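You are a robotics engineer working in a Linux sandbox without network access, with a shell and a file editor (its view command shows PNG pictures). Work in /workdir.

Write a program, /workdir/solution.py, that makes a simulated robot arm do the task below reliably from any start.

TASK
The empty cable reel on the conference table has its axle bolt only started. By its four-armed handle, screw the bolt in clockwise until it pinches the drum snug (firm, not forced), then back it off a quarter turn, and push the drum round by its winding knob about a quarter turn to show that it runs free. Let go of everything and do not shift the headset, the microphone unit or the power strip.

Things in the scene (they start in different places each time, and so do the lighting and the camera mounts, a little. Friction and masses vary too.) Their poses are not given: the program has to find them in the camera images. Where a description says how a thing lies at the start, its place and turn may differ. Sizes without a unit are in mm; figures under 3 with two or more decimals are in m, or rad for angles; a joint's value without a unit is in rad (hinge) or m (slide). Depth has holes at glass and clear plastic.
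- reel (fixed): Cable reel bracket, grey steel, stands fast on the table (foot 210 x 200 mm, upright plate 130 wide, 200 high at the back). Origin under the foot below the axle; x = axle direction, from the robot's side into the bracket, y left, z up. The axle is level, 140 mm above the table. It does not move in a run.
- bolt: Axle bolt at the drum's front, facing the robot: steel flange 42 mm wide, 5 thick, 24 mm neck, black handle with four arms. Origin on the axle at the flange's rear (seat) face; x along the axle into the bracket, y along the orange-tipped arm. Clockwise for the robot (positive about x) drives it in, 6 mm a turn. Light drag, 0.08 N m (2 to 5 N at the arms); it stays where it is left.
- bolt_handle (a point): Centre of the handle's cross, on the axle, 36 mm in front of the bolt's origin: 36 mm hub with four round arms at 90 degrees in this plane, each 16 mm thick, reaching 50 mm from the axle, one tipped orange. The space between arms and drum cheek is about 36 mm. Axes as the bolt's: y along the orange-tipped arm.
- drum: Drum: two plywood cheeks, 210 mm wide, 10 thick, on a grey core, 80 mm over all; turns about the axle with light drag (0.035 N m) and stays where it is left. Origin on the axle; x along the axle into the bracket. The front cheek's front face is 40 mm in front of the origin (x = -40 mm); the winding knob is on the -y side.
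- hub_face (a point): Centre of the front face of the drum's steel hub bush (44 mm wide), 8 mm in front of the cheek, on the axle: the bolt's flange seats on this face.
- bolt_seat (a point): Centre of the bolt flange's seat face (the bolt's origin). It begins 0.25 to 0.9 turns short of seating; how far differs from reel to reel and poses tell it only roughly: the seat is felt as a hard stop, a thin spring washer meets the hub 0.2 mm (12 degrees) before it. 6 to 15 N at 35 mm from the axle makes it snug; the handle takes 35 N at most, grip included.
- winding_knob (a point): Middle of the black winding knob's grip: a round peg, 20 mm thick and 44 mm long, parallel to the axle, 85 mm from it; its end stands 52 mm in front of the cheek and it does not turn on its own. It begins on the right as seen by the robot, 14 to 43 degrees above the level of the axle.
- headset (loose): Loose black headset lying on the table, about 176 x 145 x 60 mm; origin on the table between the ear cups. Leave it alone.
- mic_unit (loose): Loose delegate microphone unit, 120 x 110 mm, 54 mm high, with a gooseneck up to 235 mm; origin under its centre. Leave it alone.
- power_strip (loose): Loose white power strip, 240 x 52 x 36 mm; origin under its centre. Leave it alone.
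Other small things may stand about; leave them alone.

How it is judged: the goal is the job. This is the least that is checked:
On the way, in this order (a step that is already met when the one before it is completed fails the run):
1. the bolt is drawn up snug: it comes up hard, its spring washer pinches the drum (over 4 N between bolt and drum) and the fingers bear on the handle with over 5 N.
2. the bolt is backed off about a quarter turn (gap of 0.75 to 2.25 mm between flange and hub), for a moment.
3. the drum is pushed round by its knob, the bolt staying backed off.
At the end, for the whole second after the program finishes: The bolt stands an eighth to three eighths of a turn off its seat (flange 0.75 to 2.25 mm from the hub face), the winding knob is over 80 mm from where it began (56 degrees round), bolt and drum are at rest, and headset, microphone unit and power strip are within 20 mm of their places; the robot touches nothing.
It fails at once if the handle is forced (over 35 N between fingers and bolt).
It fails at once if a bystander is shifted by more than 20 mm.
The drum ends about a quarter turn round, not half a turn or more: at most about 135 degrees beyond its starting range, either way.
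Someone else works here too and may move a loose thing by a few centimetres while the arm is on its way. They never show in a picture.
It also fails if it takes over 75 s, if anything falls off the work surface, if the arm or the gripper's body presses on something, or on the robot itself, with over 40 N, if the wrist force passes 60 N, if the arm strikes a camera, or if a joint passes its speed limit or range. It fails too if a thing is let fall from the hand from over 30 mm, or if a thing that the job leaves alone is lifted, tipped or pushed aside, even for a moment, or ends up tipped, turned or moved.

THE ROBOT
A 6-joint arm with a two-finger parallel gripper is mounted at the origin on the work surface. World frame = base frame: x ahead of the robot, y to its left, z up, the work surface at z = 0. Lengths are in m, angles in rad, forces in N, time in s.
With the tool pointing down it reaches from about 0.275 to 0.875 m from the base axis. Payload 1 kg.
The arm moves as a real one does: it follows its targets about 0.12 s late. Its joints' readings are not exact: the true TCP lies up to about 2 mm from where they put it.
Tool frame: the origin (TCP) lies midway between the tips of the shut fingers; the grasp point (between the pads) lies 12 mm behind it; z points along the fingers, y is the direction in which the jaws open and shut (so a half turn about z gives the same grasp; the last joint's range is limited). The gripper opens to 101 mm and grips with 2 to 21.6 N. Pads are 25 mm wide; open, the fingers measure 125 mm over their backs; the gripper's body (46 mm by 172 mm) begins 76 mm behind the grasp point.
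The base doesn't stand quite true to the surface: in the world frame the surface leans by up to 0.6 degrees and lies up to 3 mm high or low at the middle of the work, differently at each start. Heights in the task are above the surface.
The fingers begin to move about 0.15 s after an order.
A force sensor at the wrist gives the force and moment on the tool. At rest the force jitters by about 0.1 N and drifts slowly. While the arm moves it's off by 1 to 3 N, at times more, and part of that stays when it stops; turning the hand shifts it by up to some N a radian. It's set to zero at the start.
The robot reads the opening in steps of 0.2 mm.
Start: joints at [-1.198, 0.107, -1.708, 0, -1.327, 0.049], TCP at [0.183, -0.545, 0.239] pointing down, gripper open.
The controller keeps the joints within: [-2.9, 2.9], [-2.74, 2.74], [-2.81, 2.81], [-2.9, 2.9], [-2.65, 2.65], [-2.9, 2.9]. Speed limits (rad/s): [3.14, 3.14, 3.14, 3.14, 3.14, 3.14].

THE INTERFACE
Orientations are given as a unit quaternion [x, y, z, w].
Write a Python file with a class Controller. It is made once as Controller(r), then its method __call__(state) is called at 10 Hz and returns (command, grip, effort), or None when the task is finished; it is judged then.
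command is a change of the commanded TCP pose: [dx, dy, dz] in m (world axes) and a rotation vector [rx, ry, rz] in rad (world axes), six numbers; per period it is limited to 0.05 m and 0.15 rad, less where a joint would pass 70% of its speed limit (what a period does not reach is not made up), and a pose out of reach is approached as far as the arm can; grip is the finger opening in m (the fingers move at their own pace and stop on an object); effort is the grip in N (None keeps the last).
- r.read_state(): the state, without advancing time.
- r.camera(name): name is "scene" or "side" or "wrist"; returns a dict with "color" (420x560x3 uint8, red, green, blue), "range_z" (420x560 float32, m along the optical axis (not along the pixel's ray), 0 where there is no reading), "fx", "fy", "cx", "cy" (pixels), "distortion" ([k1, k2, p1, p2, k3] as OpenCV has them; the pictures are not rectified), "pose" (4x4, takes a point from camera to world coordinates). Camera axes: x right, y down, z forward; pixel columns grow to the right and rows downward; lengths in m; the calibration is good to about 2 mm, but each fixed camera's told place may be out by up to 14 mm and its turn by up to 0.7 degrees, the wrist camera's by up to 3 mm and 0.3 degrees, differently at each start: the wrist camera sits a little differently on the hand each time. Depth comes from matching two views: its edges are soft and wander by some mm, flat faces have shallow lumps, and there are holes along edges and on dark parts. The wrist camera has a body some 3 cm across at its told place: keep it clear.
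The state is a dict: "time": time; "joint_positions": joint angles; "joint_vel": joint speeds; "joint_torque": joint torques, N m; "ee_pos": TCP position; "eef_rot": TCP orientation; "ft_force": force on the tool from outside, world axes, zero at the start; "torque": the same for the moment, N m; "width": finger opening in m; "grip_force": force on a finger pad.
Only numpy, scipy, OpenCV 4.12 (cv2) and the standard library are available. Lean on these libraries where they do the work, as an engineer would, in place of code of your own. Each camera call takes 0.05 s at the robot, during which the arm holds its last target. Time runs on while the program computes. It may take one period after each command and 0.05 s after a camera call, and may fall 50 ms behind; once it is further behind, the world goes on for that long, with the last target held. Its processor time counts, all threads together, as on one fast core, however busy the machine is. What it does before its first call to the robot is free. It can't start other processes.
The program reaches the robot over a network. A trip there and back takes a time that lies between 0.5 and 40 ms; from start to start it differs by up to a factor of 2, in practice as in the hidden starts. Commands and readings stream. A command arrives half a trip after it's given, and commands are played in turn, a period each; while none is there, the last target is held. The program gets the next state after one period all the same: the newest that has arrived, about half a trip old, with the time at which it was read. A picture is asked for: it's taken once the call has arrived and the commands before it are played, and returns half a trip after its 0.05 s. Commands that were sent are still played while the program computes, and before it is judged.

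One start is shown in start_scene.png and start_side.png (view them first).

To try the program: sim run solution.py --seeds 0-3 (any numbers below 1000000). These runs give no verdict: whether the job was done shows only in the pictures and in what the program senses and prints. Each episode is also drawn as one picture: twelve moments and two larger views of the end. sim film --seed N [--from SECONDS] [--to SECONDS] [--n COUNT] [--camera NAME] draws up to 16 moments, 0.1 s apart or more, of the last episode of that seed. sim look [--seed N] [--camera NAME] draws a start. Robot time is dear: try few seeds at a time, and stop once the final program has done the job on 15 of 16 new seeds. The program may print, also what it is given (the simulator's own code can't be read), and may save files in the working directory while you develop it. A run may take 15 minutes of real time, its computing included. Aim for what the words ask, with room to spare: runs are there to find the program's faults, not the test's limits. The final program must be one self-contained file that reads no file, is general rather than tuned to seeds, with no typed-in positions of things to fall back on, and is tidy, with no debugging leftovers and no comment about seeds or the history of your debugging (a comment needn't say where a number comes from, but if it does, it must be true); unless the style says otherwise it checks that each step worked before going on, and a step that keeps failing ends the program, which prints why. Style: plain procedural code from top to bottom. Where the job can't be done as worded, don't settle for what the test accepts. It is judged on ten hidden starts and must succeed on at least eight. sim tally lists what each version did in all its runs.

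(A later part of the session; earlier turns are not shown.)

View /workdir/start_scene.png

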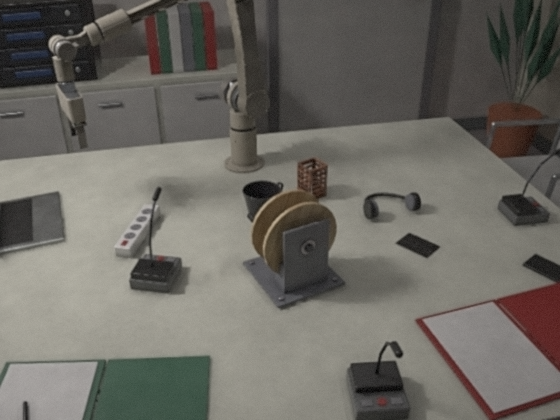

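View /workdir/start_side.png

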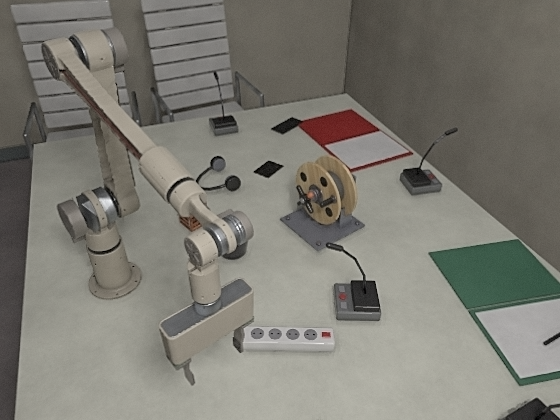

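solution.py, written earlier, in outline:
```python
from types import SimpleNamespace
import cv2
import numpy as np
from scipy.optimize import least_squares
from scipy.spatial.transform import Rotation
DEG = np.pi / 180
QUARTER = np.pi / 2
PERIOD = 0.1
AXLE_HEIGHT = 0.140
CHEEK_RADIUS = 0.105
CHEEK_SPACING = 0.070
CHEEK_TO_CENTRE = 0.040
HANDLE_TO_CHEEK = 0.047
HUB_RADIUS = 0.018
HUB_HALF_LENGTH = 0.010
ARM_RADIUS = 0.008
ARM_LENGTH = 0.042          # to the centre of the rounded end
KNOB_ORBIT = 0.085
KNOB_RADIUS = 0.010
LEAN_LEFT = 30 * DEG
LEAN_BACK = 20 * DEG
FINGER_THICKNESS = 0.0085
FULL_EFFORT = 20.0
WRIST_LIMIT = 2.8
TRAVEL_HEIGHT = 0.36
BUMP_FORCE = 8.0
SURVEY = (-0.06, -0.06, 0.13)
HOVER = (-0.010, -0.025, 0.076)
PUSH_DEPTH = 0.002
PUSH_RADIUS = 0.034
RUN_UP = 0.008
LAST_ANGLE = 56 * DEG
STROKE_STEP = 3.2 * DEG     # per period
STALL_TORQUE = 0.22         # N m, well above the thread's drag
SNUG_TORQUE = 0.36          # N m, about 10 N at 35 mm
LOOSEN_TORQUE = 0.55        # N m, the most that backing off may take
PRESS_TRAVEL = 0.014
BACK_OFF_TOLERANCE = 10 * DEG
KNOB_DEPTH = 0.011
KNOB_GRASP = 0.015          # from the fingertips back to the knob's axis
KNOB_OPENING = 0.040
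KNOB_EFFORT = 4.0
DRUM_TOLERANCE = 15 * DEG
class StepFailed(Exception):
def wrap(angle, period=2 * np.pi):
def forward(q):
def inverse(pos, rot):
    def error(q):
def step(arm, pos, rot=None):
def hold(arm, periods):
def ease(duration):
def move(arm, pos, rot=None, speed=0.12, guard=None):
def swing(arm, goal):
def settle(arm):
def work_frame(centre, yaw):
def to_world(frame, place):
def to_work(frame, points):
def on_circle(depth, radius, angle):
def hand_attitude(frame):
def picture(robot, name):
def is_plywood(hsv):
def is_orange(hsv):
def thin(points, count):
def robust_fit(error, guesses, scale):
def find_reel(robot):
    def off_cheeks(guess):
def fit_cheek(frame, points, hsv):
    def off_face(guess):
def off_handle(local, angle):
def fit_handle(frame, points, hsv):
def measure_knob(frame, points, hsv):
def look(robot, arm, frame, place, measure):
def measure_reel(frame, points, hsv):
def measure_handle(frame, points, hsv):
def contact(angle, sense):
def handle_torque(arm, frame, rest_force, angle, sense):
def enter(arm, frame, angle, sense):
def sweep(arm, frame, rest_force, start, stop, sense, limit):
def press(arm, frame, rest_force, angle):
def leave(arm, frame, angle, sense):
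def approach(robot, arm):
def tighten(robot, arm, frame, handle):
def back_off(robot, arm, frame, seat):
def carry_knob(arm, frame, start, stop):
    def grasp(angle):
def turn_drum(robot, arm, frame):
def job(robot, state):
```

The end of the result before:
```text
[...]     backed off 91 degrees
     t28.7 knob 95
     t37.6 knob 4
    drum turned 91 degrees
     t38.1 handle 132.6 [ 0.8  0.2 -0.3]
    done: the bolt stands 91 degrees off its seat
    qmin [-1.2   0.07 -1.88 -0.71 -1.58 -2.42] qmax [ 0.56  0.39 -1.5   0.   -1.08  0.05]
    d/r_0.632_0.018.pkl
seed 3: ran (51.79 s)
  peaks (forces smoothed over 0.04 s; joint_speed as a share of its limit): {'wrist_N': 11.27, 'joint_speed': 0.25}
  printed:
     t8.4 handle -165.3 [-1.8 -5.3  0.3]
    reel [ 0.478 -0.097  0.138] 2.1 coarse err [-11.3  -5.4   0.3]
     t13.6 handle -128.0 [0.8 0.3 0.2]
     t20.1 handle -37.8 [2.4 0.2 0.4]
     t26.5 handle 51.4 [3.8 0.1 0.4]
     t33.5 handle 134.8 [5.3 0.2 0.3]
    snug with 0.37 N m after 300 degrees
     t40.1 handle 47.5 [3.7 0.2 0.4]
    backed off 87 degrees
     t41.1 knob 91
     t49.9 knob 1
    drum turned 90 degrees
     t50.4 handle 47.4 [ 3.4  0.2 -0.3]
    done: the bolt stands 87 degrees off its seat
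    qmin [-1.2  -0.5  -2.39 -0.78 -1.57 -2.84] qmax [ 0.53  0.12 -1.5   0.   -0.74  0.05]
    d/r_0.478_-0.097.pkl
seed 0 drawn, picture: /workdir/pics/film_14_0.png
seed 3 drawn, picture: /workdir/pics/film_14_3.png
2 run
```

View /workdir/pics/film_14_3.png

```bash
cd /workdir; cat > a7.py <<'E'
from solution import *
import pickle,sys
np.set_printoptions(precision=1,suppress=True,linewidth=200)
f,L,S=pickle.load(open(sys.argv[1],'rb'));t0,t1=map(float,sys.argv[2:4])
for n,p,s in L:
    if t0<s['time']<t1: print('%.1f'%s['time'],n[:2],to_work(f,p)*1e3,(s['ee_pos']-p)@f.axes*1e3,s['ft_force']@f.axes,'%.1f %.1f'%(s['width']*1e3,s['grip_force']))
I=[c['color'][...,::-1] for n,c in S if n=='wrist']
while len(I)%4:I.append(I[0]*0)
cv2.imwrite('m.png',np.vstack([np.hstack(I[i:i+4]) for i in range(0,len(I),4)]))
E
python3 a7.py d/r_0.478_-0.097.pkl 27 50
```

View /workdir/m.png

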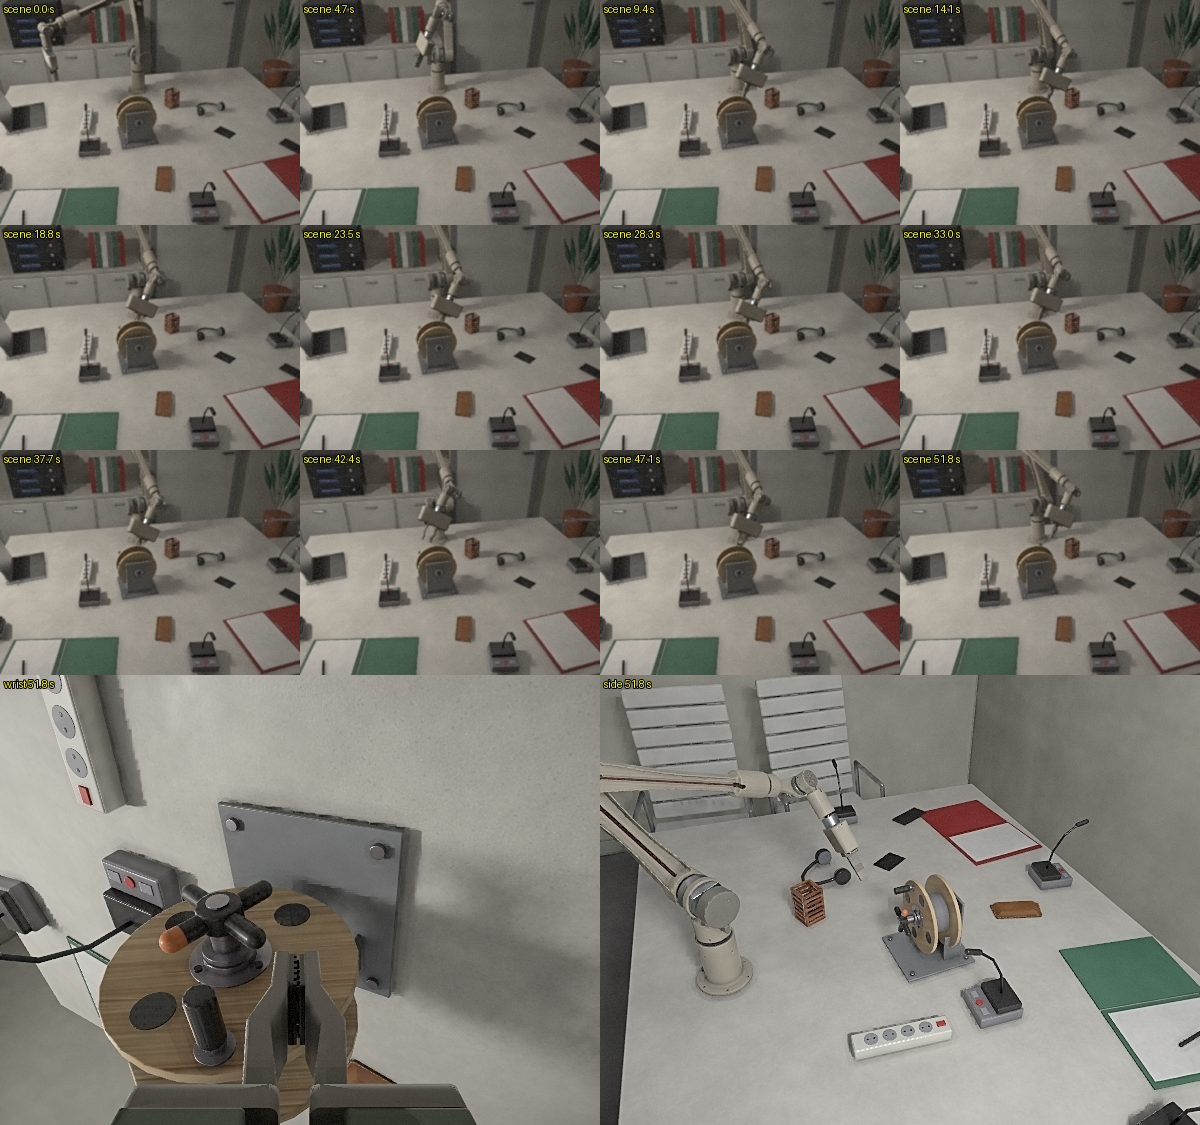

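```text
27.1 ['move', 'enter'] [  2.  -50.7  60.7] [-0.9 -0.2  4.2] [-0.7  0.9 -0.6] 0.4 0.0
27.2 ['move', 'enter'] [  2.  -50.7  53.3] [ 1.3 -0.2  9.7] [ 0.1  0.6 -0.1] 0.4 0.0
27.3 ['move', 'enter'] [  2.  -50.7  44.8] [ 0.7 -0.3 10.8] [-0.9 -0.7  0.2] 0.4 0.0
27.4 ['move', 'enter'] [  2.  -50.7  36.3] [-0.1 -0.2 10.2] [-0.1  0.4  0.3] 0.4 0.0
27.5 ['move', 'enter'] [  2.  -50.7  28.8] [-0.2 -0.1  9. ] [ 0.  -0.1 -0.6] 0.4 0.0
27.6 ['move', 'enter'] [  2.  -50.7  23.6] [-0.5 -0.1  6.3] [ 0.4  0.3 -1.7] 0.4 0.0
27.7 ['move', 'enter'] [  2.  -50.7  21.6] [-0.7 -0.2  2.5] [-0.2  1.  -0.5] 0.4 0.0
27.8 ['hold', 'enter'] [  2.  -50.7  21.6] [-0.7 -0.1 -0.2] [-0.3  0.9 -0.5] 0.4 0.0
27.9 ['hold', 'enter'] [  2.  -50.7  21.6] [-0.3 -0.1 -0.4] [ 0.   0.4 -0.7] 0.4 0.0
28.0 ['hold', 'enter'] [  2.  -50.7  21.6] [-0.1 -0.1 -0.3] [ 0.1  0.6 -0.6] 0.4 0.0
28.1 ['sweep', 'tighten'] [  2.  -48.7  21.6] [-0.2 -2.1 -0.5] [ 0.1  0.4 -0.3] 0.4 0.0
28.2 ['sweep', 'tighten'] [  2.  -46.7  21.6] [-0.4 -2.7 -0.8] [ 0.3  0.2 -0.6] 0.4 0.0
28.3 ['sweep', 'tighten'] [  2.  -44.7  21.6] [-0.4 -2.8 -0.8] [-0.1  0.4 -0.5] 0.4 0.0
28.4 ['sweep', 'tighten'] [  2.  -42.7  21.6] [-0.4 -2.7 -0.7] [-0.1  0.5 -0.1] 0.4 0.0
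28.5 ['sweep', 'tighten'] [  2.  -40.8  23.1] [-0.5 -2.5 -2.2] [-0.1  0.2 -0.3] 0.4 0.0
28.6 ['sweep', 'tighten'] [  2.  -38.9  24.5] [-0.8 -3.3 -3. ] [ 0.8 -0.8 -1.2] 0.4 0.5
28.7 ['sweep', 'tighten'] [  2.  -36.9  25.8] [-1.  -4.5 -3.6] [ 0.9 -2.1 -1.6] 0.4 1.0
28.8 ['sweep', 'tighten'] [  2.  -34.8  27.1] [-0.9 -4.4 -2.8] [ 0.4 -2.4  0.2] 0.4 1.4
28.9 ['sweep', 'tighten'] [  2.  -32.7  28.3] [-0.8 -4.4 -2.3] [-0.6 -3.6  0.9] 0.4 1.8
29.0 ['sweep', 'tighten'] [  2.  -30.5  29.4] [-0.7 -4.4 -1.8] [-1.9 -3.9  2. ] 0.4 2.1
29.1 ['sweep', 'tighten'] [  2.  -28.2  30.4] [-0.6 -4.4 -1.4] [-2.8 -4.4  2.8] 0.4 2.3
29.2 ['sweep', 'tighten'] [  2.  -26.   31.3] [-0.4 -4.3 -1.1] [-2.6 -4.2  3.1] 0.4 2.2
29.3 ['sweep', 'tighten'] [  2.  -23.7  32.1] [-0.1 -3.9 -0.7] [-1.5 -3.   2.8] 0.4 1.9
29.4 ['sweep', 'tighten'] [  2.  -21.3  32.9] [ 0.1 -3.6 -0.4] [-1.5 -3.   3.1] 0.4 1.7
29.5 ['sweep', 'tighten'] [  2.  -19.   33.5] [ 0.3 -3.3 -0.2] [-1.5 -3.3  2.9] 0.4 1.7
29.6 ['sweep', 'tighten'] [  2.  -16.7  34. ] [ 0.4 -3.  -0.2] [-0.9 -3.   2.7] 0.4 1.5
29.7 ['sweep', 'tighten'] [  2.  -14.7  34.4] [ 0.5 -2.4 -0. ] [-0.  -2.8  2.5] 0.4 1.4
29.8 ['sweep', 'tighten'] [  2.  -12.8  34.7] [ 0.6 -2.3 -0.1] [ 0.3 -2.8  2.4] 0.4 1.4
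29.9 ['sweep', 'tighten'] [  2.  -10.9  34.8] [ 0.6 -2.3 -0.1] [ 0.6 -2.2  2.6] 0.4 1.5
30.0 ['sweep', 'tighten'] [ 2.  -8.9 34.9] [ 0.6 -2.4  0.1] [ 0.7 -2.   2.7] 0.4 1.5
30.1 ['sweep', 'tighten'] [ 2.  -7.  34.9] [ 0.6 -2.3  0.2] [ 1.1 -2.3  2.5] 0.4 1.5
30.2 ['sweep', 'tighten'] [ 2.  -5.  34.8] [ 0.3 -2.1  0.2] [ 2.1 -1.   1.7] 0.4 1.0
30.3 ['sweep', 'tighten'] [ 2.  -3.1 34.5] [ 0.  -2.7 -0.1] [ 1.2 -2.2  1.8] 0.4 1.5
30.4 ['sweep', 'tighten'] [ 2.  -1.2 34.1] [-0.  -2.5 -0. ] [ 1.9 -1.9  2. ] 0.4 1.4
30.5 ['sweep', 'tighten'] [ 2.   0.7 33.7] [-0.  -2.3  0.2] [ 2.  -1.7  1.6] 0.4 1.4
30.6 ['sweep', 'tighten'] [ 2.   2.6 33.1] [ 0.  -2.3  0.4] [ 2.2 -1.4  2. ] 0.4 1.4
30.7 ['sweep', 'tighten'] [ 2.   4.4 32.4] [-0.3 -2.1  0.5] [ 1.5 -1.5  2.7] 0.4 1.4
30.8 ['sweep', 'tighten'] [ 2.   6.2 31.7] [-0.2 -1.9  0.6] [ 1.9 -1.   2.8] 0.4 1.4
30.9 ['sweep', 'tighten'] [ 2.   8.  30.8] [-0.3 -1.7  0.8] [ 3.  -1.1  1.8] 0.4 0.5
31.0 ['sweep', 'tighten'] [ 2.   9.7 29.8] [-0.8 -2.2  0.2] [ 0.9 -1.7  2.8] 0.4 1.4
31.1 ['sweep', 'tighten'] [ 2.  11.3 28.8] [-0.7 -2.   0.5] [ 1.3 -1.2  2.4] 0.4 1.4
31.2 ['sweep', 'tighten'] [ 2.  12.9 27.6] [-0.5 -1.9  0.8] [ 0.4 -1.5  2.7] 0.4 1.5
31.3 ['sweep', 'tighten'] [ 2.  14.4 26.4] [-0.4 -1.9  1. ] [ 0.3 -1.7  2.9] 0.4 1.7
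31.4 ['sweep', 'tighten'] [ 2.  15.2 25.6] [-0.4 -2.2  0.9] [-1.  -3.3  5.2] 0.4 3.2
31.5 ['hold', 'press'] [ 2.  15.2 25.6] [-0.1 -1.9  0.5] [-2.1 -4.4  6.6] 0.4 4.2
31.6 ['hold', 'press'] [ 2.  15.2 25.6] [-0.  -1.8  0.5] [-2.1 -4.4  6.9] 0.4 4.3
31.7 ['press', 'tighten'] [ 2.  15.6 25.1] [-0.  -2.2  1. ] [-2.2 -4.7  7.1] 0.4 4.4
31.8 ['press', 'tighten'] [ 2.  15.9 24.7] [ 0.1 -2.3  1.3] [-2.8 -4.7  7.7] 0.4 4.8
31.9 ['press', 'tighten'] [ 2.  16.1 24.4] [ 0.2 -2.4  1.5] [-3.  -5.3  8.3] 0.4 5.2
32.0 ['press', 'tighten'] [ 2.  16.1 24.4] [ 0.3 -2.4  1.3] [-3.2 -5.6  8.7] 0.4 5.4
32.1 ['press', 'tighten'] [ 2.  16.1 24.4] [ 0.3 -2.4  1.4] [-3.4 -5.7  8.9] 0.4 5.5
32.2 ['press', 'tighten'] [ 2.  16.1 24.4] [ 0.3 -2.4  1.3] [-3.5 -5.4  8.8] 0.4 5.5
32.3 ['move', 'leave'] [ 2.1 14.3 26.5] [ 0.2 -0.6 -0.7] [-3.3 -5.2  8.6] 0.4 5.4
32.4 ['move', 'leave'] [ 2.2 11.  30.3] [-0.4  2.2 -4. ] [-1.7 -2.7  5.7] 0.4 3.5
32.5 ['move', 'leave'] [ 2.3  9.2 32.4] [-1.6  2.9 -4.9] [1.2 0.3 1.3] 0.4 0.6
32.6 ['move', 'leave'] [ 2.3  9.2 37.9] [ -4.8   1.1 -10.9] [ 0.3  0.9 -1.3] 0.4 0.0
32.7 ['move', 'leave'] [ 2.2  9.2 50.2] [ -4.4   0.1 -18.1] [ 0.9  1.  -0.9] 0.4 0.0
32.8 ['move', 'leave'] [ 2.   9.2 62.4] [ -2.1   0.3 -17.6] [0.2 0.4 0.5] 0.4 0.0
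32.9 ['move', 'leave'] [ 2.   9.2 68. ] [-0.3  0.5 -9.5] [-0.6  0.4 -0.1] 0.4 0.0
33.0 ['move', 'look'] [ 0.1  3.9 69.3] [ 2.1  5.7 -2.6] [-0.1  1.7 -0.3] 0.4 0.0
33.1 ['move', 'look'] [-4.  -7.9 72. ] [ 4.2 12.7 -3. ] [ 0.1  1.3 -0.6] 0.4 0.0
33.2 ['move', 'look'] [ -8.1 -19.7  74.8] [ 5.  14.  -3.3] [-0.5  0.4 -0.5] 0.4 0.0
33.3 ['move', 'look'] [-10. -25.  76.] [ 2.7  7.7 -2.5] [-0.2  0.3  0.1] 0.4 0.0
33.4 ['hold', 'look'] [-10. -25.  76.] [ 0.3  1.1 -1.1] [-0.5  0.4 -0.3] 0.4 0.0
33.5 ['hold', 'look'] [-10. -25.  76.] [-0.2 -0.1 -0.6] [ 0.   0.7 -0.3] 0.4 0.0
33.6 ['move', 'enter'] [ -9.3 -20.6  75.6] [-0.9 -4.5 -0.1] [ 0.1 -0.4  0. ] 0.4 0.0
33.7 ['move', 'enter'] [-7.6 -9.3 74.4] [ -2.5 -12.2   0.2] [ 0.7 -0.4  0.4] 0.4 0.0
33.8 ['move', 'enter'] [-5.3  6.1 72.9] [ -4.3 -18.3  -0.4] [-0.3 -1.2  0.4] 0.4 0.0
33.9 ['move', 'enter'] [-2.7 23.  71.1] [ -4.3 -20.7   0.5] [-0.5 -0.6 -0.4] 0.4 0.0
34.0 ['move', 'enter'] [-0.4 38.4 69.6] [ -4.3 -19.8   0.4] [ 0.4  1.9 -0.1] 0.4 0.0
34.1 ['move', 'enter'] [ 1.3 49.7 68.4] [ -3.9 -15.4  -0.1] [ 0.7  1.2 -1. ] 0.4 0.0
34.2 ['move', 'enter'] [ 2.  54.1 68. ] [-2.8 -7.5 -0.7] [-0.3  0.8 -0.8] 0.4 0.0
34.3 ['move', 'enter'] [ 2.  54.1 66.3] [-1.5 -1.6  0.5] [ 0.3  0.5 -0.4] 0.4 0.0
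34.4 ['move', 'enter'] [ 2.  54.1 61.8] [-0.8 -0.2  4.1] [-0.6  0.6  0.1] 0.4 0.0
34.5 ['move', 'enter'] [ 2.  54.1 55.2] [0.5 0.3 8.2] [0.5 0.6 0.2] 0.4 0.0
34.6 ['move', 'enter'] [ 2.  54.1 47.4] [0.2 0.  9.5] [ 0.3  0.2 -0. ] 0.4 0.0
34.7 ['move', 'enter'] [ 2.  54.1 39.1] [-0.3 -0.3  9.4] [-0.1  0.3 -0.8] 0.4 0.0
34.8 ['move', 'enter'] [ 2.  54.1 31.3] [-0.4 -0.3  9. ] [-0.1  0.3  0.1] 0.4 0.0
34.9 ['move', 'enter'] [ 2.  54.1 24.8] [-0.5 -0.3  7.6] [0.5 0.6 0.3] 0.4 0.0
35.0 ['move', 'enter'] [ 2.  54.1 20.2] [-0.7 -0.3  5.2] [-0.3 -0.4 -0.5] 0.4 0.0
35.1 ['move', 'enter'] [ 2.  54.1 18.5] [-0.7 -0.3  2. ] [-0.1  0.8 -0.1] 0.4 0.0
35.2 ['hold', 'enter'] [ 2.  54.1 18.5] [-0.7 -0.3 -0.3] [ 0.   0.2 -0.8] 0.4 0.0
35.3 ['hold', 'enter'] [ 2.  54.1 18.5] [-0.3 -0.1 -0.4] [ 0.   0.3 -0. ] 0.4 0.0
35.4 ['hold', 'enter'] [ 2.  54.1 18.5] [-0.2 -0.1 -0.3] [-0.3  0.2 -0.1] 0.4 0.0
35.5 ['sweep', 'back_off'] [ 2.  52.1 18.5] [-0.3  1.9 -0.5] [-0.2  0.5 -0.1] 0.4 0.0
35.6 ['sweep', 'back_off'] [ 2.  50.1 18.5] [-0.1  2.7 -0.4] [ 0.1  0.4 -0.1] 0.4 0.0
35.7 ['sweep', 'back_off'] [ 2.  48.1 18.5] [-0.4  2.6 -0.8] [ 0.4  0.6 -0.6] 0.4 0.0
35.8 ['sweep', 'back_off'] [ 2.  46.1 18.5] [-0.4  2.5 -0.7] [-0.2  0.5 -0.5] 0.4 0.0
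35.9 ['sweep', 'back_off'] [ 2.  44.4 20.1] [-0.5  2.  -2.3] [-0.2  0.6  0.4] 0.4 0.0
36.0 ['sweep', 'back_off'] [ 2.  42.6 21.7] [-1.   3.2 -3.1] [ 0.2  2.7 -1.2] 0.4 1.1
36.1 ['sweep', 'back_off'] [ 2.  40.7 23.2] [-1.1  3.7 -3.1] [-0.3  3.8 -0.4] 0.4 1.7
36.2 ['sweep', 'back_off'] [ 2.  38.7 24.6] [-1.1  4.  -2.7] [-1.2  4.3  0.6] 0.4 2.0
36.3 ['sweep', 'back_off'] [ 2.  36.7 26. ] [-1.2  4.1 -2.3] [-2.4  5.   1.9] 0.4 2.4
36.4 ['sweep', 'back_off'] [ 2.  34.6 27.2] [-1.2  4.3 -2. ] [-3.7  6.3  2.5] 0.4 2.8
36.5 ['sweep', 'back_off'] [ 2.  32.5 28.4] [-1.1  4.3 -1.7] [-3.8  6.5  3.4] 0.4 3.1
36.6 ['sweep', 'back_off'] [ 2.  30.3 29.5] [-1.2  4.5 -1.3] [-5.   6.3  4.3] 0.4 3.0
36.7 ['sweep', 'back_off'] [ 2.  28.1 30.5] [-1.2  4.7 -0.8] [-4.9  6.2  4. ] 0.4 3.0
36.8 ['sweep', 'back_off'] [ 2.  25.8 31.4] [-0.1  3.5 -0.4] [-3.7  4.7  2.9] 0.4 2.2
36.9 ['sweep', 'back_off'] [ 2.  23.5 32.2] [ 0.2  3.  -0.3] [-1.9  4.5  2.6] 0.4 1.9
37.0 ['sweep', 'back_off'] [ 2.  21.2 32.9] [ 0.5  2.6 -0.3] [-1.9  4.   2.4] 0.4 1.7
37.1 ['sweep', 'back_off'] [ 2.  18.8 33.5] [ 0.6  2.5 -0.3] [-1.3  3.7  1.8] 0.4 1.6
37.2 ['sweep', 'back_off'] [ 2.  16.5 34. ] [ 0.7  2.4 -0.3] [-1.4  2.7  2.5] 0.4 1.5
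37.3 ['sweep', 'back_off'] [ 2.  14.6 34.4] [ 0.6  2.2 -0.3] [-1.2  3.7  3.1] 0.4 1.5
37.4 ['sweep', 'back_off'] [ 2.  12.6 34.7] [ 0.3  1.3 -1.1] [0.2 3.4 1.1] 0.4 1.4
37.5 ['sweep', 'back_off'] [ 2.  10.7 34.9] [ 0.3  1.9 -0.7] [0.4 3.3 1.1] 0.4 1.3
37.6 ['sweep', 'back_off'] [ 2.   8.7 34.9] [ 0.1  1.9 -0.7] [0.8 3.2 0.9] 0.4 1.3
37.7 ['sweep', 'back_off'] [ 2.   6.8 34.9] [-0.   2.  -0.5] [0.7 3.2 0.8] 0.4 1.3
37.8 ['sweep', 'back_off'] [ 2.   4.9 34.7] [-0.4  2.2 -0.5] [-0.1  3.3  1.2] 0.4 1.3
37.9 ['sweep', 'back_off'] [ 2.   2.9 34.5] [-0.4  2.  -0.4] [0.1 2.7 1.1] 0.4 1.3
38.0 ['sweep', 'back_off'] [ 2.   1.  34.1] [-0.4  2.  -0.3] [0.  3.  1.7] 0.4 1.3
38.1 ['sweep', 'back_off'] [ 2.  -0.9 33.6] [-0.5  2.  -0.1] [-0.3  2.4  1.1] 0.4 1.3
38.2 ['sweep', 'back_off'] [ 2.  -2.8 33.1] [-0.6  2.  -0. ] [-0.7  2.7  1.7] 0.4 1.4
38.3 ['sweep', 'back_off'] [ 2.  -4.6 32.4] [-0.7  1.9  0.1] [-1.1  2.2  1.8] 0.4 1.4
38.4 ['sweep', 'back_off'] [ 2.  -6.4 31.6] [-0.6  1.7 -0. ] [-0.5  2.4  1.2] 0.4 1.3
38.5 ['sweep', 'back_off'] [ 2.  -8.1 30.7] [-0.7  1.9  0.2] [-0.3  3.   1.4] 0.4 1.3
38.6 ['sweep', 'back_off'] [ 2.  -9.8 29.8] [-0.7  1.9  0.2] [-0.6  3.   1.5] 0.4 1.4
38.7 ['sweep', 'back_off'] [  2.  -10.   29.6] [-0.7  0.4 -0.5] [-1.   2.2  1.1] 0.4 1.3
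38.8 ['sweep', 'back_off'] [  2.  -10.   29.6] [-0.7 -0.4 -1. ] [-0.8  2.3  1.1] 0.4 1.2
38.9 ['sweep', 'back_off'] [  2.  -10.   29.6] [-0.7 -0.4 -0.9] [-0.9  2.2  1.1] 0.4 1.2
39.0 ['move', 'leave'] [ 1.8 -8.6 30.9] [-0.5 -1.7 -2.2] [-0.9  2.4  1.3] 0.4 1.2
39.1 ['move', 'leave'] [ 1.5 -6.1 33.2] [-0.5 -4.1 -4.1] [0.3 2.  0.4] 0.4 0.7
39.2 ['move', 'leave'] [ 1.3 -4.8 34.4] [-1.6 -4.5 -4.5] [ 0.2  0.4 -0.2] 0.4 0.0
39.3 ['move', 'leave'] [ 1.4 -4.8 39.6] [-2.  -2.4 -7.9] [ 0.5  0.2 -0.4] 0.4 0.0
39.4 ['move', 'leave'] [ 1.7 -4.8 51.2] [ -2.1  -1.  -14.6] [ 0.4  1.2 -1.2] 0.4 0.0
39.5 ['move', 'leave'] [ 1.9 -4.8 62.7] [ -1.7  -0.6 -16. ] [-0.2  0.3 -0.8] 0.4 0.0
39.6 ['move', 'leave'] [ 2.  -4.8 68. ] [ 0.1  0.  -8.4] [-0.2 -0.8  0.6] 0.4 0.0
39.7 ['move', 'look'] [ -1.1 -10.   70.1] [ 3.6  5.3 -3. ] [-0.4  1.   0.2] 0.4 0.0
39.8 ['move', 'look'] [ -6.9 -19.8  73.9] [ 6.3 10.6 -4.2] [-0.5  0.7 -1.2] 0.4 0.0
39.9 ['move', 'look'] [-10. -25.  76.] [ 4.7  7.3 -2.9] [ 0.2 -0.2 -0.1] 0.4 0.0
40.0 ['hold', 'look'] [-10. -25.  76.] [ 0.7  1.  -1.2] [-0.8  0.1 -0.2] 0.4 0.0
40.1 ['hold', 'look'] [-10. -25.  76.] [-0.2 -0.2 -0.6] [ 0.1  0.6 -0.4] 0.4 0.0
40.3 ['move', 'look'] [-12.8 -26.9  79. ] [ 2.1  1.7 -3.5] [ 0.3  0.4 -0.5] 0.4 0.0
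40.4 ['move', 'look'] [-19.9 -31.9  86.7] [ 6.6  5.3 -9. ] [ 0.6  0.8 -0.6] 0.4 0.0
40.5 ['move', 'look'] [-29.7 -38.8  97.3] [ 10.3   7.8 -12.9] [ 0.1  0.5 -0.6] 0.4 0.0
40.6 ['move', 'look'] [-40.3 -46.2 108.7] [ 12.3   8.9 -14.2] [-1.9  1.1 -1.1] 0.4 0.0
40.7 ['move', 'look'] [-50.1 -53.1 119.3] [ 12.1   8.5 -13.4] [-1.2  1.1 -0. ] 0.4 0.0
40.8 ['move', 'look'] [-57.2 -58.1 127. ] [  9.6   6.5 -10.2] [-0.2  0.1  0.8] 0.4 0.0
40.9 ['move', 'look'] [-60. -60. 130.] [ 5.   3.  -4.7] [-0.8  0.2  0.1] 0.4 0.0
41.0 ['hold', 'look'] [-60. -60. 130.] [ 1.2  0.4 -0.7] [0.  0.6 0.6] 0.4 0.0
41.1 ['hold', 'look'] [-60. -60. 130.] [-0.1 -0.1 -0.5] [-0.1  0.7 -0.2] 0.4 0.0
41.3 ['move', 'carry_knob'] [-58.8 -57.1 128.9] [-1.6 -3.   0.4] [ 0.   0.4 -0.1] 0.4 0.0
41.4 ['move', 'carry_knob'] [-55.6 -49.  126. ] [-3.9 -8.9  1.9] [-0.   0.3 -0.4] 2.9 0.0
41.5 ['move', 'carry_knob'] [-50.8 -36.9 121.6] [ -6.4 -14.4   3.3] [-0.3  0.8 -0. ] 14.7 0.0
41.6 ['move', 'carry_knob'] [-44.7 -21.6 116. ] [ -8.3 -18.6   4.3] [ 0.2 -0.3  0.5] 28.8 0.0
41.7 ['move', 'carry_knob'] [-37.8  -4.3 109.7] [ -9.5 -21.3   5.4] [-1.1 -0.1 -1. ] 38.5 0.0
41.8 ['move', 'carry_knob'] [-30.5  14.  103. ] [-10.3 -22.8   6.1] [ 0.4  0.9 -0.9] 39.8 0.0
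41.9 ['move', 'carry_knob'] [-23.2  32.3  96.3] [-10.5 -23.1   6.5] [ 0.2  1.  -1.4] 40.0 0.0
42.0 ['move', 'carry_knob'] [-16.3  49.6  90. ] [-10.4 -22.1   6. ] [1.3 0.4 0.3] 40.0 0.0
42.1 ['move', 'carry_knob'] [-10.2  64.9  84.4] [ -9.7 -19.9   5.1] [0.1 1.3 0.3] 40.0 0.0
42.2 ['move', 'carry_knob'] [-5.3 77.  80. ] [ -8.5 -16.3   3.7] [ 0.7  0.5 -1. ] 40.0 0.0
42.3 ['move', 'carry_knob'] [-2.1 85.1 77.1] [ -6.8 -11.5   1.8] [-0.5  0.9  0.2] 40.0 0.0
42.4 ['move', 'carry_knob'] [-1. 88. 76.] [-4.3 -5.5 -0.5] [-0.7  1.1  0.1] 40.0 0.0
42.5 ['move', 'carry_knob'] [-0.7 88.  74.7] [-2.2 -1.3 -0.1] [-0.2  0.9 -0.6] 40.0 0.0
42.6 ['move', 'carry_knob'] [-0.  88.  70.9] [-1.6 -0.5  2.9] [-0.2  0.4  0.2] 40.0 0.0
42.7 ['move', 'carry_knob'] [ 1.  88.  65.2] [-1.2 -0.1  6.4] [-0.2  0.9  0.7] 40.0 0.0
42.8 ['move', 'carry_knob'] [ 2.4 88.  57.8] [-1.1  0.2  9.1] [0.6 1.  0.1] 40.0 0.0
42.9 ['move', 'carry_knob'] [ 4.  88.  49.3] [-1.9 -0.3  9.9] [-0.3 -0.2 -0.5] 40.0 0.0
43.0 ['move', 'carry_knob'] [ 5.8 88.  40. ] [-2.3 -0.3 10.7] [0.3 0.2 0.2] 40.0 0.0
43.1 ['move', 'carry_knob'] [ 7.6 88.  30.2] [-2.5 -0.2 11.1] [-1.   0.2 -0.6] 40.0 0.0
43.2 ['move', 'carry_knob'] [ 9.4 88.  20.5] [-2.6 -0.2 11.1] [0.6 0.7 0.8] 40.0 0.0
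43.3 ['move', 'carry_knob'] [11.1 88.  11.1] [-2.6 -0.2 10.7] [0.8 1.  0.1] 40.0 0.0
43.4 ['move', 'carry_knob'] [12.7 88.   2.6] [-2.4 -0.2  9.8] [-0.7  0.5 -0.4] 40.0 0.0
43.5 ['move', 'carry_knob'] [14.1 88.  -4.8] [-2.2 -0.2  8.5] [-0.5  1.2  0.1] 40.0 0.0
43.6 ['move', 'carry_knob'] [ 15.2  88.  -10.5] [-1.9 -0.2  6.7] [ 0.8 -0.  -0.1] 40.0 0.0
43.7 ['move', 'carry_knob'] [ 15.9  88.  -14.2] [-1.5 -0.2  4.4] [ 0.6  1.3 -0.8] 40.0 0.0
43.8 ['move', 'carry_knob'] [ 16.1  88.  -15.6] [-1.  -0.2  1.6] [-0.1  0.7 -0.1] 40.0 0.0
43.9 ['move', 'carry_knob'] [ 16.1  87.2 -15.6] [-0.6  0.5 -0.2] [-0.1  0.5 -0.3] 40.0 0.0
44.0 ['move', 'carry_knob'] [ 16.1  85.8 -15.6] [-0.2  1.7 -0.4] [ 0.1  0.8 -0.1] 37.6 0.0
44.1 ['move', 'carry_knob'] [ 16.1  85.  -15.6] [-0.2  1.5 -0.4] [-0.2  0.4 -0.3] 25.7 0.0
44.2 ['hold', 'carry_knob'] [ 16.1  85.  -15.6] [-0.2  0.8 -0.5] [ 0.2  0.5 -0.5] 21.1 4.0
44.3 ['hold', 'carry_knob'] [ 16.1  85.  -15.6] [-0.2  0.7 -0.4] [ 0.4  1.6 -0.5] 21.1 4.0
44.4 ['hold', 'carry_knob'] [ 16.1  85.  -15.6] [-0.2  0.7 -0.4] [ 0.2  1.8 -0.4] 21.1 4.0
44.5 ['hold', 'carry_knob'] [ 16.1  85.  -15.6] [-0.2  0.7 -0.4] [ 0.1  2.  -0.4] 21.1 4.0
44.6 ['hold', 'carry_knob'] [ 16.1  85.  -15.6] [-0.2  0.7 -0.3] [ 0.1  2.3 -0.4] 21.1 4.0
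44.7 ['carry_knob', 'turn_drum'] [ 16.1  85.  -15.1] [-0.2  0.7 -0.7] [ 0.2  2.7 -0.6] 21.1 4.0
44.8 ['carry_knob', 'turn_drum'] [ 16.1  85.  -13.9] [-0.3  0.7 -1.9] [ 0.5  3.7 -0.6] 21.1 4.0
44.9 ['carry_knob', 'turn_drum'] [ 16.1  85.  -11.8] [-0.3  0.7 -3.1] [ 1.3  4.6 -1.1] 21.1 4.0
45.0 ['carry_knob', 'turn_drum'] [16.1 84.9 -9.1] [-0.4  0.7 -4. ] [ 1.1  5.1 -1.5] 21.1 4.0
45.1 ['carry_knob', 'turn_drum'] [16.1 84.6 -5.7] [-0.4  0.9 -4.6] [ 1.3  5.6 -0.9] 21.1 4.0
45.2 ['carry_knob', 'turn_drum'] [16.1 84.1 -1.7] [-0.4  1.2 -5.2] [ 1.3  5.3 -0.9] 21.1 4.0
45.3 ['carry_knob', 'turn_drum'] [16.1 83.3  2.7] [-0.5  1.6 -5.7] [ 1.2  6.  -0.5] 21.3 4.0
45.4 ['carry_knob', 'turn_drum'] [16.1 82.2  7.6] [-0.6  2.1 -6.2] [ 0.9  6.3 -0. ] 21.3 4.0
45.5 ['carry_knob', 'turn_drum'] [16.1 80.6 12.8] [-0.7  2.8 -6.5] [-0.1  7.3  0.9] 21.3 4.0
45.6 ['carry_knob', 'turn_drum'] [16.1 78.6 18.2] [-0.7  3.6 -6.7] [-0.5  7.6  0.6] 21.3 4.0
45.7 ['carry_knob', 'turn_drum'] [16.1 76.1 23.7] [-0.8  4.5 -6.7] [-0.7  8.1  1.4] 21.3 4.0
45.8 ['carry_knob', 'turn_drum'] [16.1 73.1 29.3] [-0.9  5.6 -6.5] [-0.9  8.5  1.7] 21.3 4.0
45.9 ['carry_knob', 'turn_drum'] [16.1 69.6 34.7] [-1.   6.6 -6.2] [-1.5  8.3  2.4] 21.3 4.0
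46.0 ['carry_knob', 'turn_drum'] [16.1 65.6 40. ] [-1.   7.7 -5.6] [-2.5  7.6  3.2] 21.6 4.0
46.1 ['carry_knob', 'turn_drum'] [16.1 61.1 45. ] [-1.1  8.8 -4.9] [-3.4  8.1  4.6] 21.6 4.0
46.2 ['carry_knob', 'turn_drum'] [16.1 56.3 49.6] [-1.1  9.6 -4.1] [-3.4  7.5  4.5] 22.4 3.9
46.3 ['carry_knob', 'turn_drum'] [16.1 51.2 53.7] [-1.1 10.  -3.4] [-4.5  8.5  5.7] 24.2 3.9
46.4 ['carry_knob', 'turn_drum'] [16.1 45.9 57.4] [-0.4 10.4 -2.1] [-3.3  8.1  6.7] 23.3 3.9
46.5 ['carry_knob', 'turn_drum'] [16.1 40.5 60.7] [ 0.9  8.9 -0.8] [-2.2  6.6  6.5] 21.3 4.1
46.6 ['carry_knob', 'turn_drum'] [16.1 35.  63.4] [ 0.8  7.9 -0.3] [-2.3  4.9  4.3] 21.3 4.1
46.7 ['carry_knob', 'turn_drum'] [16.1 29.7 65.6] [0.8 6.8 0. ] [-1.7  3.6  4.4] 21.3 4.1
46.8 ['carry_knob', 'turn_drum'] [16.1 24.5 67.3] [0.7 5.5 0.1] [-1.3  3.5  4.8] 21.3 4.1
46.9 ['carry_knob', 'turn_drum'] [16.1 19.7 68.6] [0.6 4.5 0.1] [-0.6  2.2  3.4] 21.3 4.1
47.0 ['carry_knob', 'turn_drum'] [16.1 15.3 69.5] [ 0.5  4.2 -0.2] [-0.4  2.7  2.2] 21.3 4.1
47.1 ['carry_knob', 'turn_drum'] [16.1 11.3 70.1] [ 0.5  3.8 -0.4] [0.7 2.4 2. ] 21.3 4.1
47.2 ['carry_knob', 'turn_drum'] [16.1  8.  70.5] [ 0.4  3.2 -0.6] [1.9 1.8 1.6] 21.3 4.0
47.3 ['carry_knob', 'turn_drum'] [16.1  5.2 70.7] [ 0.3  2.6 -0.8] [2.1 2.1 1.5] 21.3 4.0
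47.4 ['carry_knob', 'turn_drum'] [16.1  3.2 70.8] [ 0.2  2.1 -0.7] [1.8 1.5 1.5] 21.3 4.2
47.5 ['carry_knob', 'turn_drum'] [16.1  1.9 70.9] [ 0.1  1.2 -0.7] [2.2 1.3 1.3] 21.3 4.1
47.6 ['carry_knob', 'turn_drum'] [16.1  1.5 70.9] [ 0.   0.5 -0.6] [2.5 1.8 0.4] 21.3 4.2
47.7 ['hold', 'carry_knob'] [16.1  1.5 70.9] [ 0.1 -0.1 -0.5] [2.7 1.8 0.6] 21.3 4.2
47.8 ['hold', 'carry_knob'] [16.1  1.5 70.9] [ 0.  -0.2 -0.5] [3.2 1.8 0.6] 21.3 4.2
47.9 ['hold', 'carry_knob'] [16.1  1.5 70.9] [ 0.  -0.2 -0.5] [3.4 1.7 0.5] 21.3 4.2
48.0 ['hold', 'carry_knob'] [16.1  1.5 70.9] [-2.  -0.5 -1.4] [-0.3  0.6 -0. ] 23.5 0.0
48.1 ['hold', 'carry_knob'] [16.1  1.5 70.9] [-5.  -2.1 -5.3] [-0.  -0.1 -1. ] 32.3 0.0
48.2 ['hold', 'carry_knob'] [16.1  1.5 70.9] [-4.2 -1.4 -4.1] [-0.   0.8  0.3] 33.9 0.0
48.3 ['move', 'carry_knob'] [15.2  1.5 73.5] [-4.3 -1.8 -7.8] [-0.3  0.7 -0.3] 33.9 0.0
48.4 ['move', 'carry_knob'] [12.7  1.5 80.2] [ -1.9  -1.8 -12.1] [ 0.4  0.2 -0.5] 34.1 0.0
48.5 ['move', 'carry_knob'] [ 9.4  1.5 89.4] [  0.7  -1.4 -14.2] [ 0.3 -0.2 -0.1] 34.1 0.0
48.6 ['move', 'carry_knob'] [ 5.8  1.5 99.4] [  2.6  -0.7 -14. ] [-0.3  0.5 -0.3] 34.1 0.0
48.7 ['move', 'carry_knob'] [  2.4   1.5 108.6] [  3.2  -0.4 -12.4] [-0.3  0.9 -0.5] 34.1 0.0
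48.8 ['move', 'carry_knob'] [ -0.    1.5 115.3] [ 2.8 -0.2 -9.3] [-0.5  0.3 -0.2] 34.1 0.0
48.9 ['move', 'carry_knob'] [ -1.    1.5 117.9] [ 1.4 -0.1 -4.5] [ 0.1  0.3 -0.2] 34.1 0.0
49.0 ['move', 'look'] [ -3.5  -1.2 118.4] [ 2.6  2.4 -1.5] [ 0.   0.7 -0.3] 34.1 0.0
49.1 ['move', 'look'] [-10.2  -8.1 119.8] [ 7.1  7.3 -1.3] [ 0.5  1.2 -0.6] 31.7 0.0
49.2 ['move', 'look'] [-19.6 -18.  121.7] [10.6 11.1 -2.1] [ 0.7  0.7 -0.8] 19.6 0.0
49.3 ['move', 'look'] [-30.5 -29.3 123.9] [12.3 13.  -3.1] [0.8 1.1 1.2] 5.7 0.0
49.4 ['move', 'look'] [-41.3 -40.5 126.2] [12.9 13.4 -3.1] [-0.9 -0.   0.6] 0.7 0.0
49.5 ['move', 'look'] [-50.8 -50.4 128.1] [11.7 12.  -2.7] [-0.2 -0.1  0.7] 0.4 0.0
49.6 ['move', 'look'] [-57.5 -57.4 129.5] [ 8.9  9.  -2. ] [-0.1  0.7  0.6] 0.4 0.0
49.7 ['move', 'look'] [-60. -60. 130.] [ 4.3  4.  -1.1] [-1.1  0.1 -0.2] 0.4 0.0
49.8 ['hold', 'look'] [-60. -60. 130.] [ 0.7  0.5 -0.4] [-0.3  0.5 -0.4] 0.4 0.0
49.9 ['hold', 'look'] [-60. -60. 130.] [-0.1 -0.1 -0.3] [ 0.   0.7 -0.4] 0.4 0.0
```

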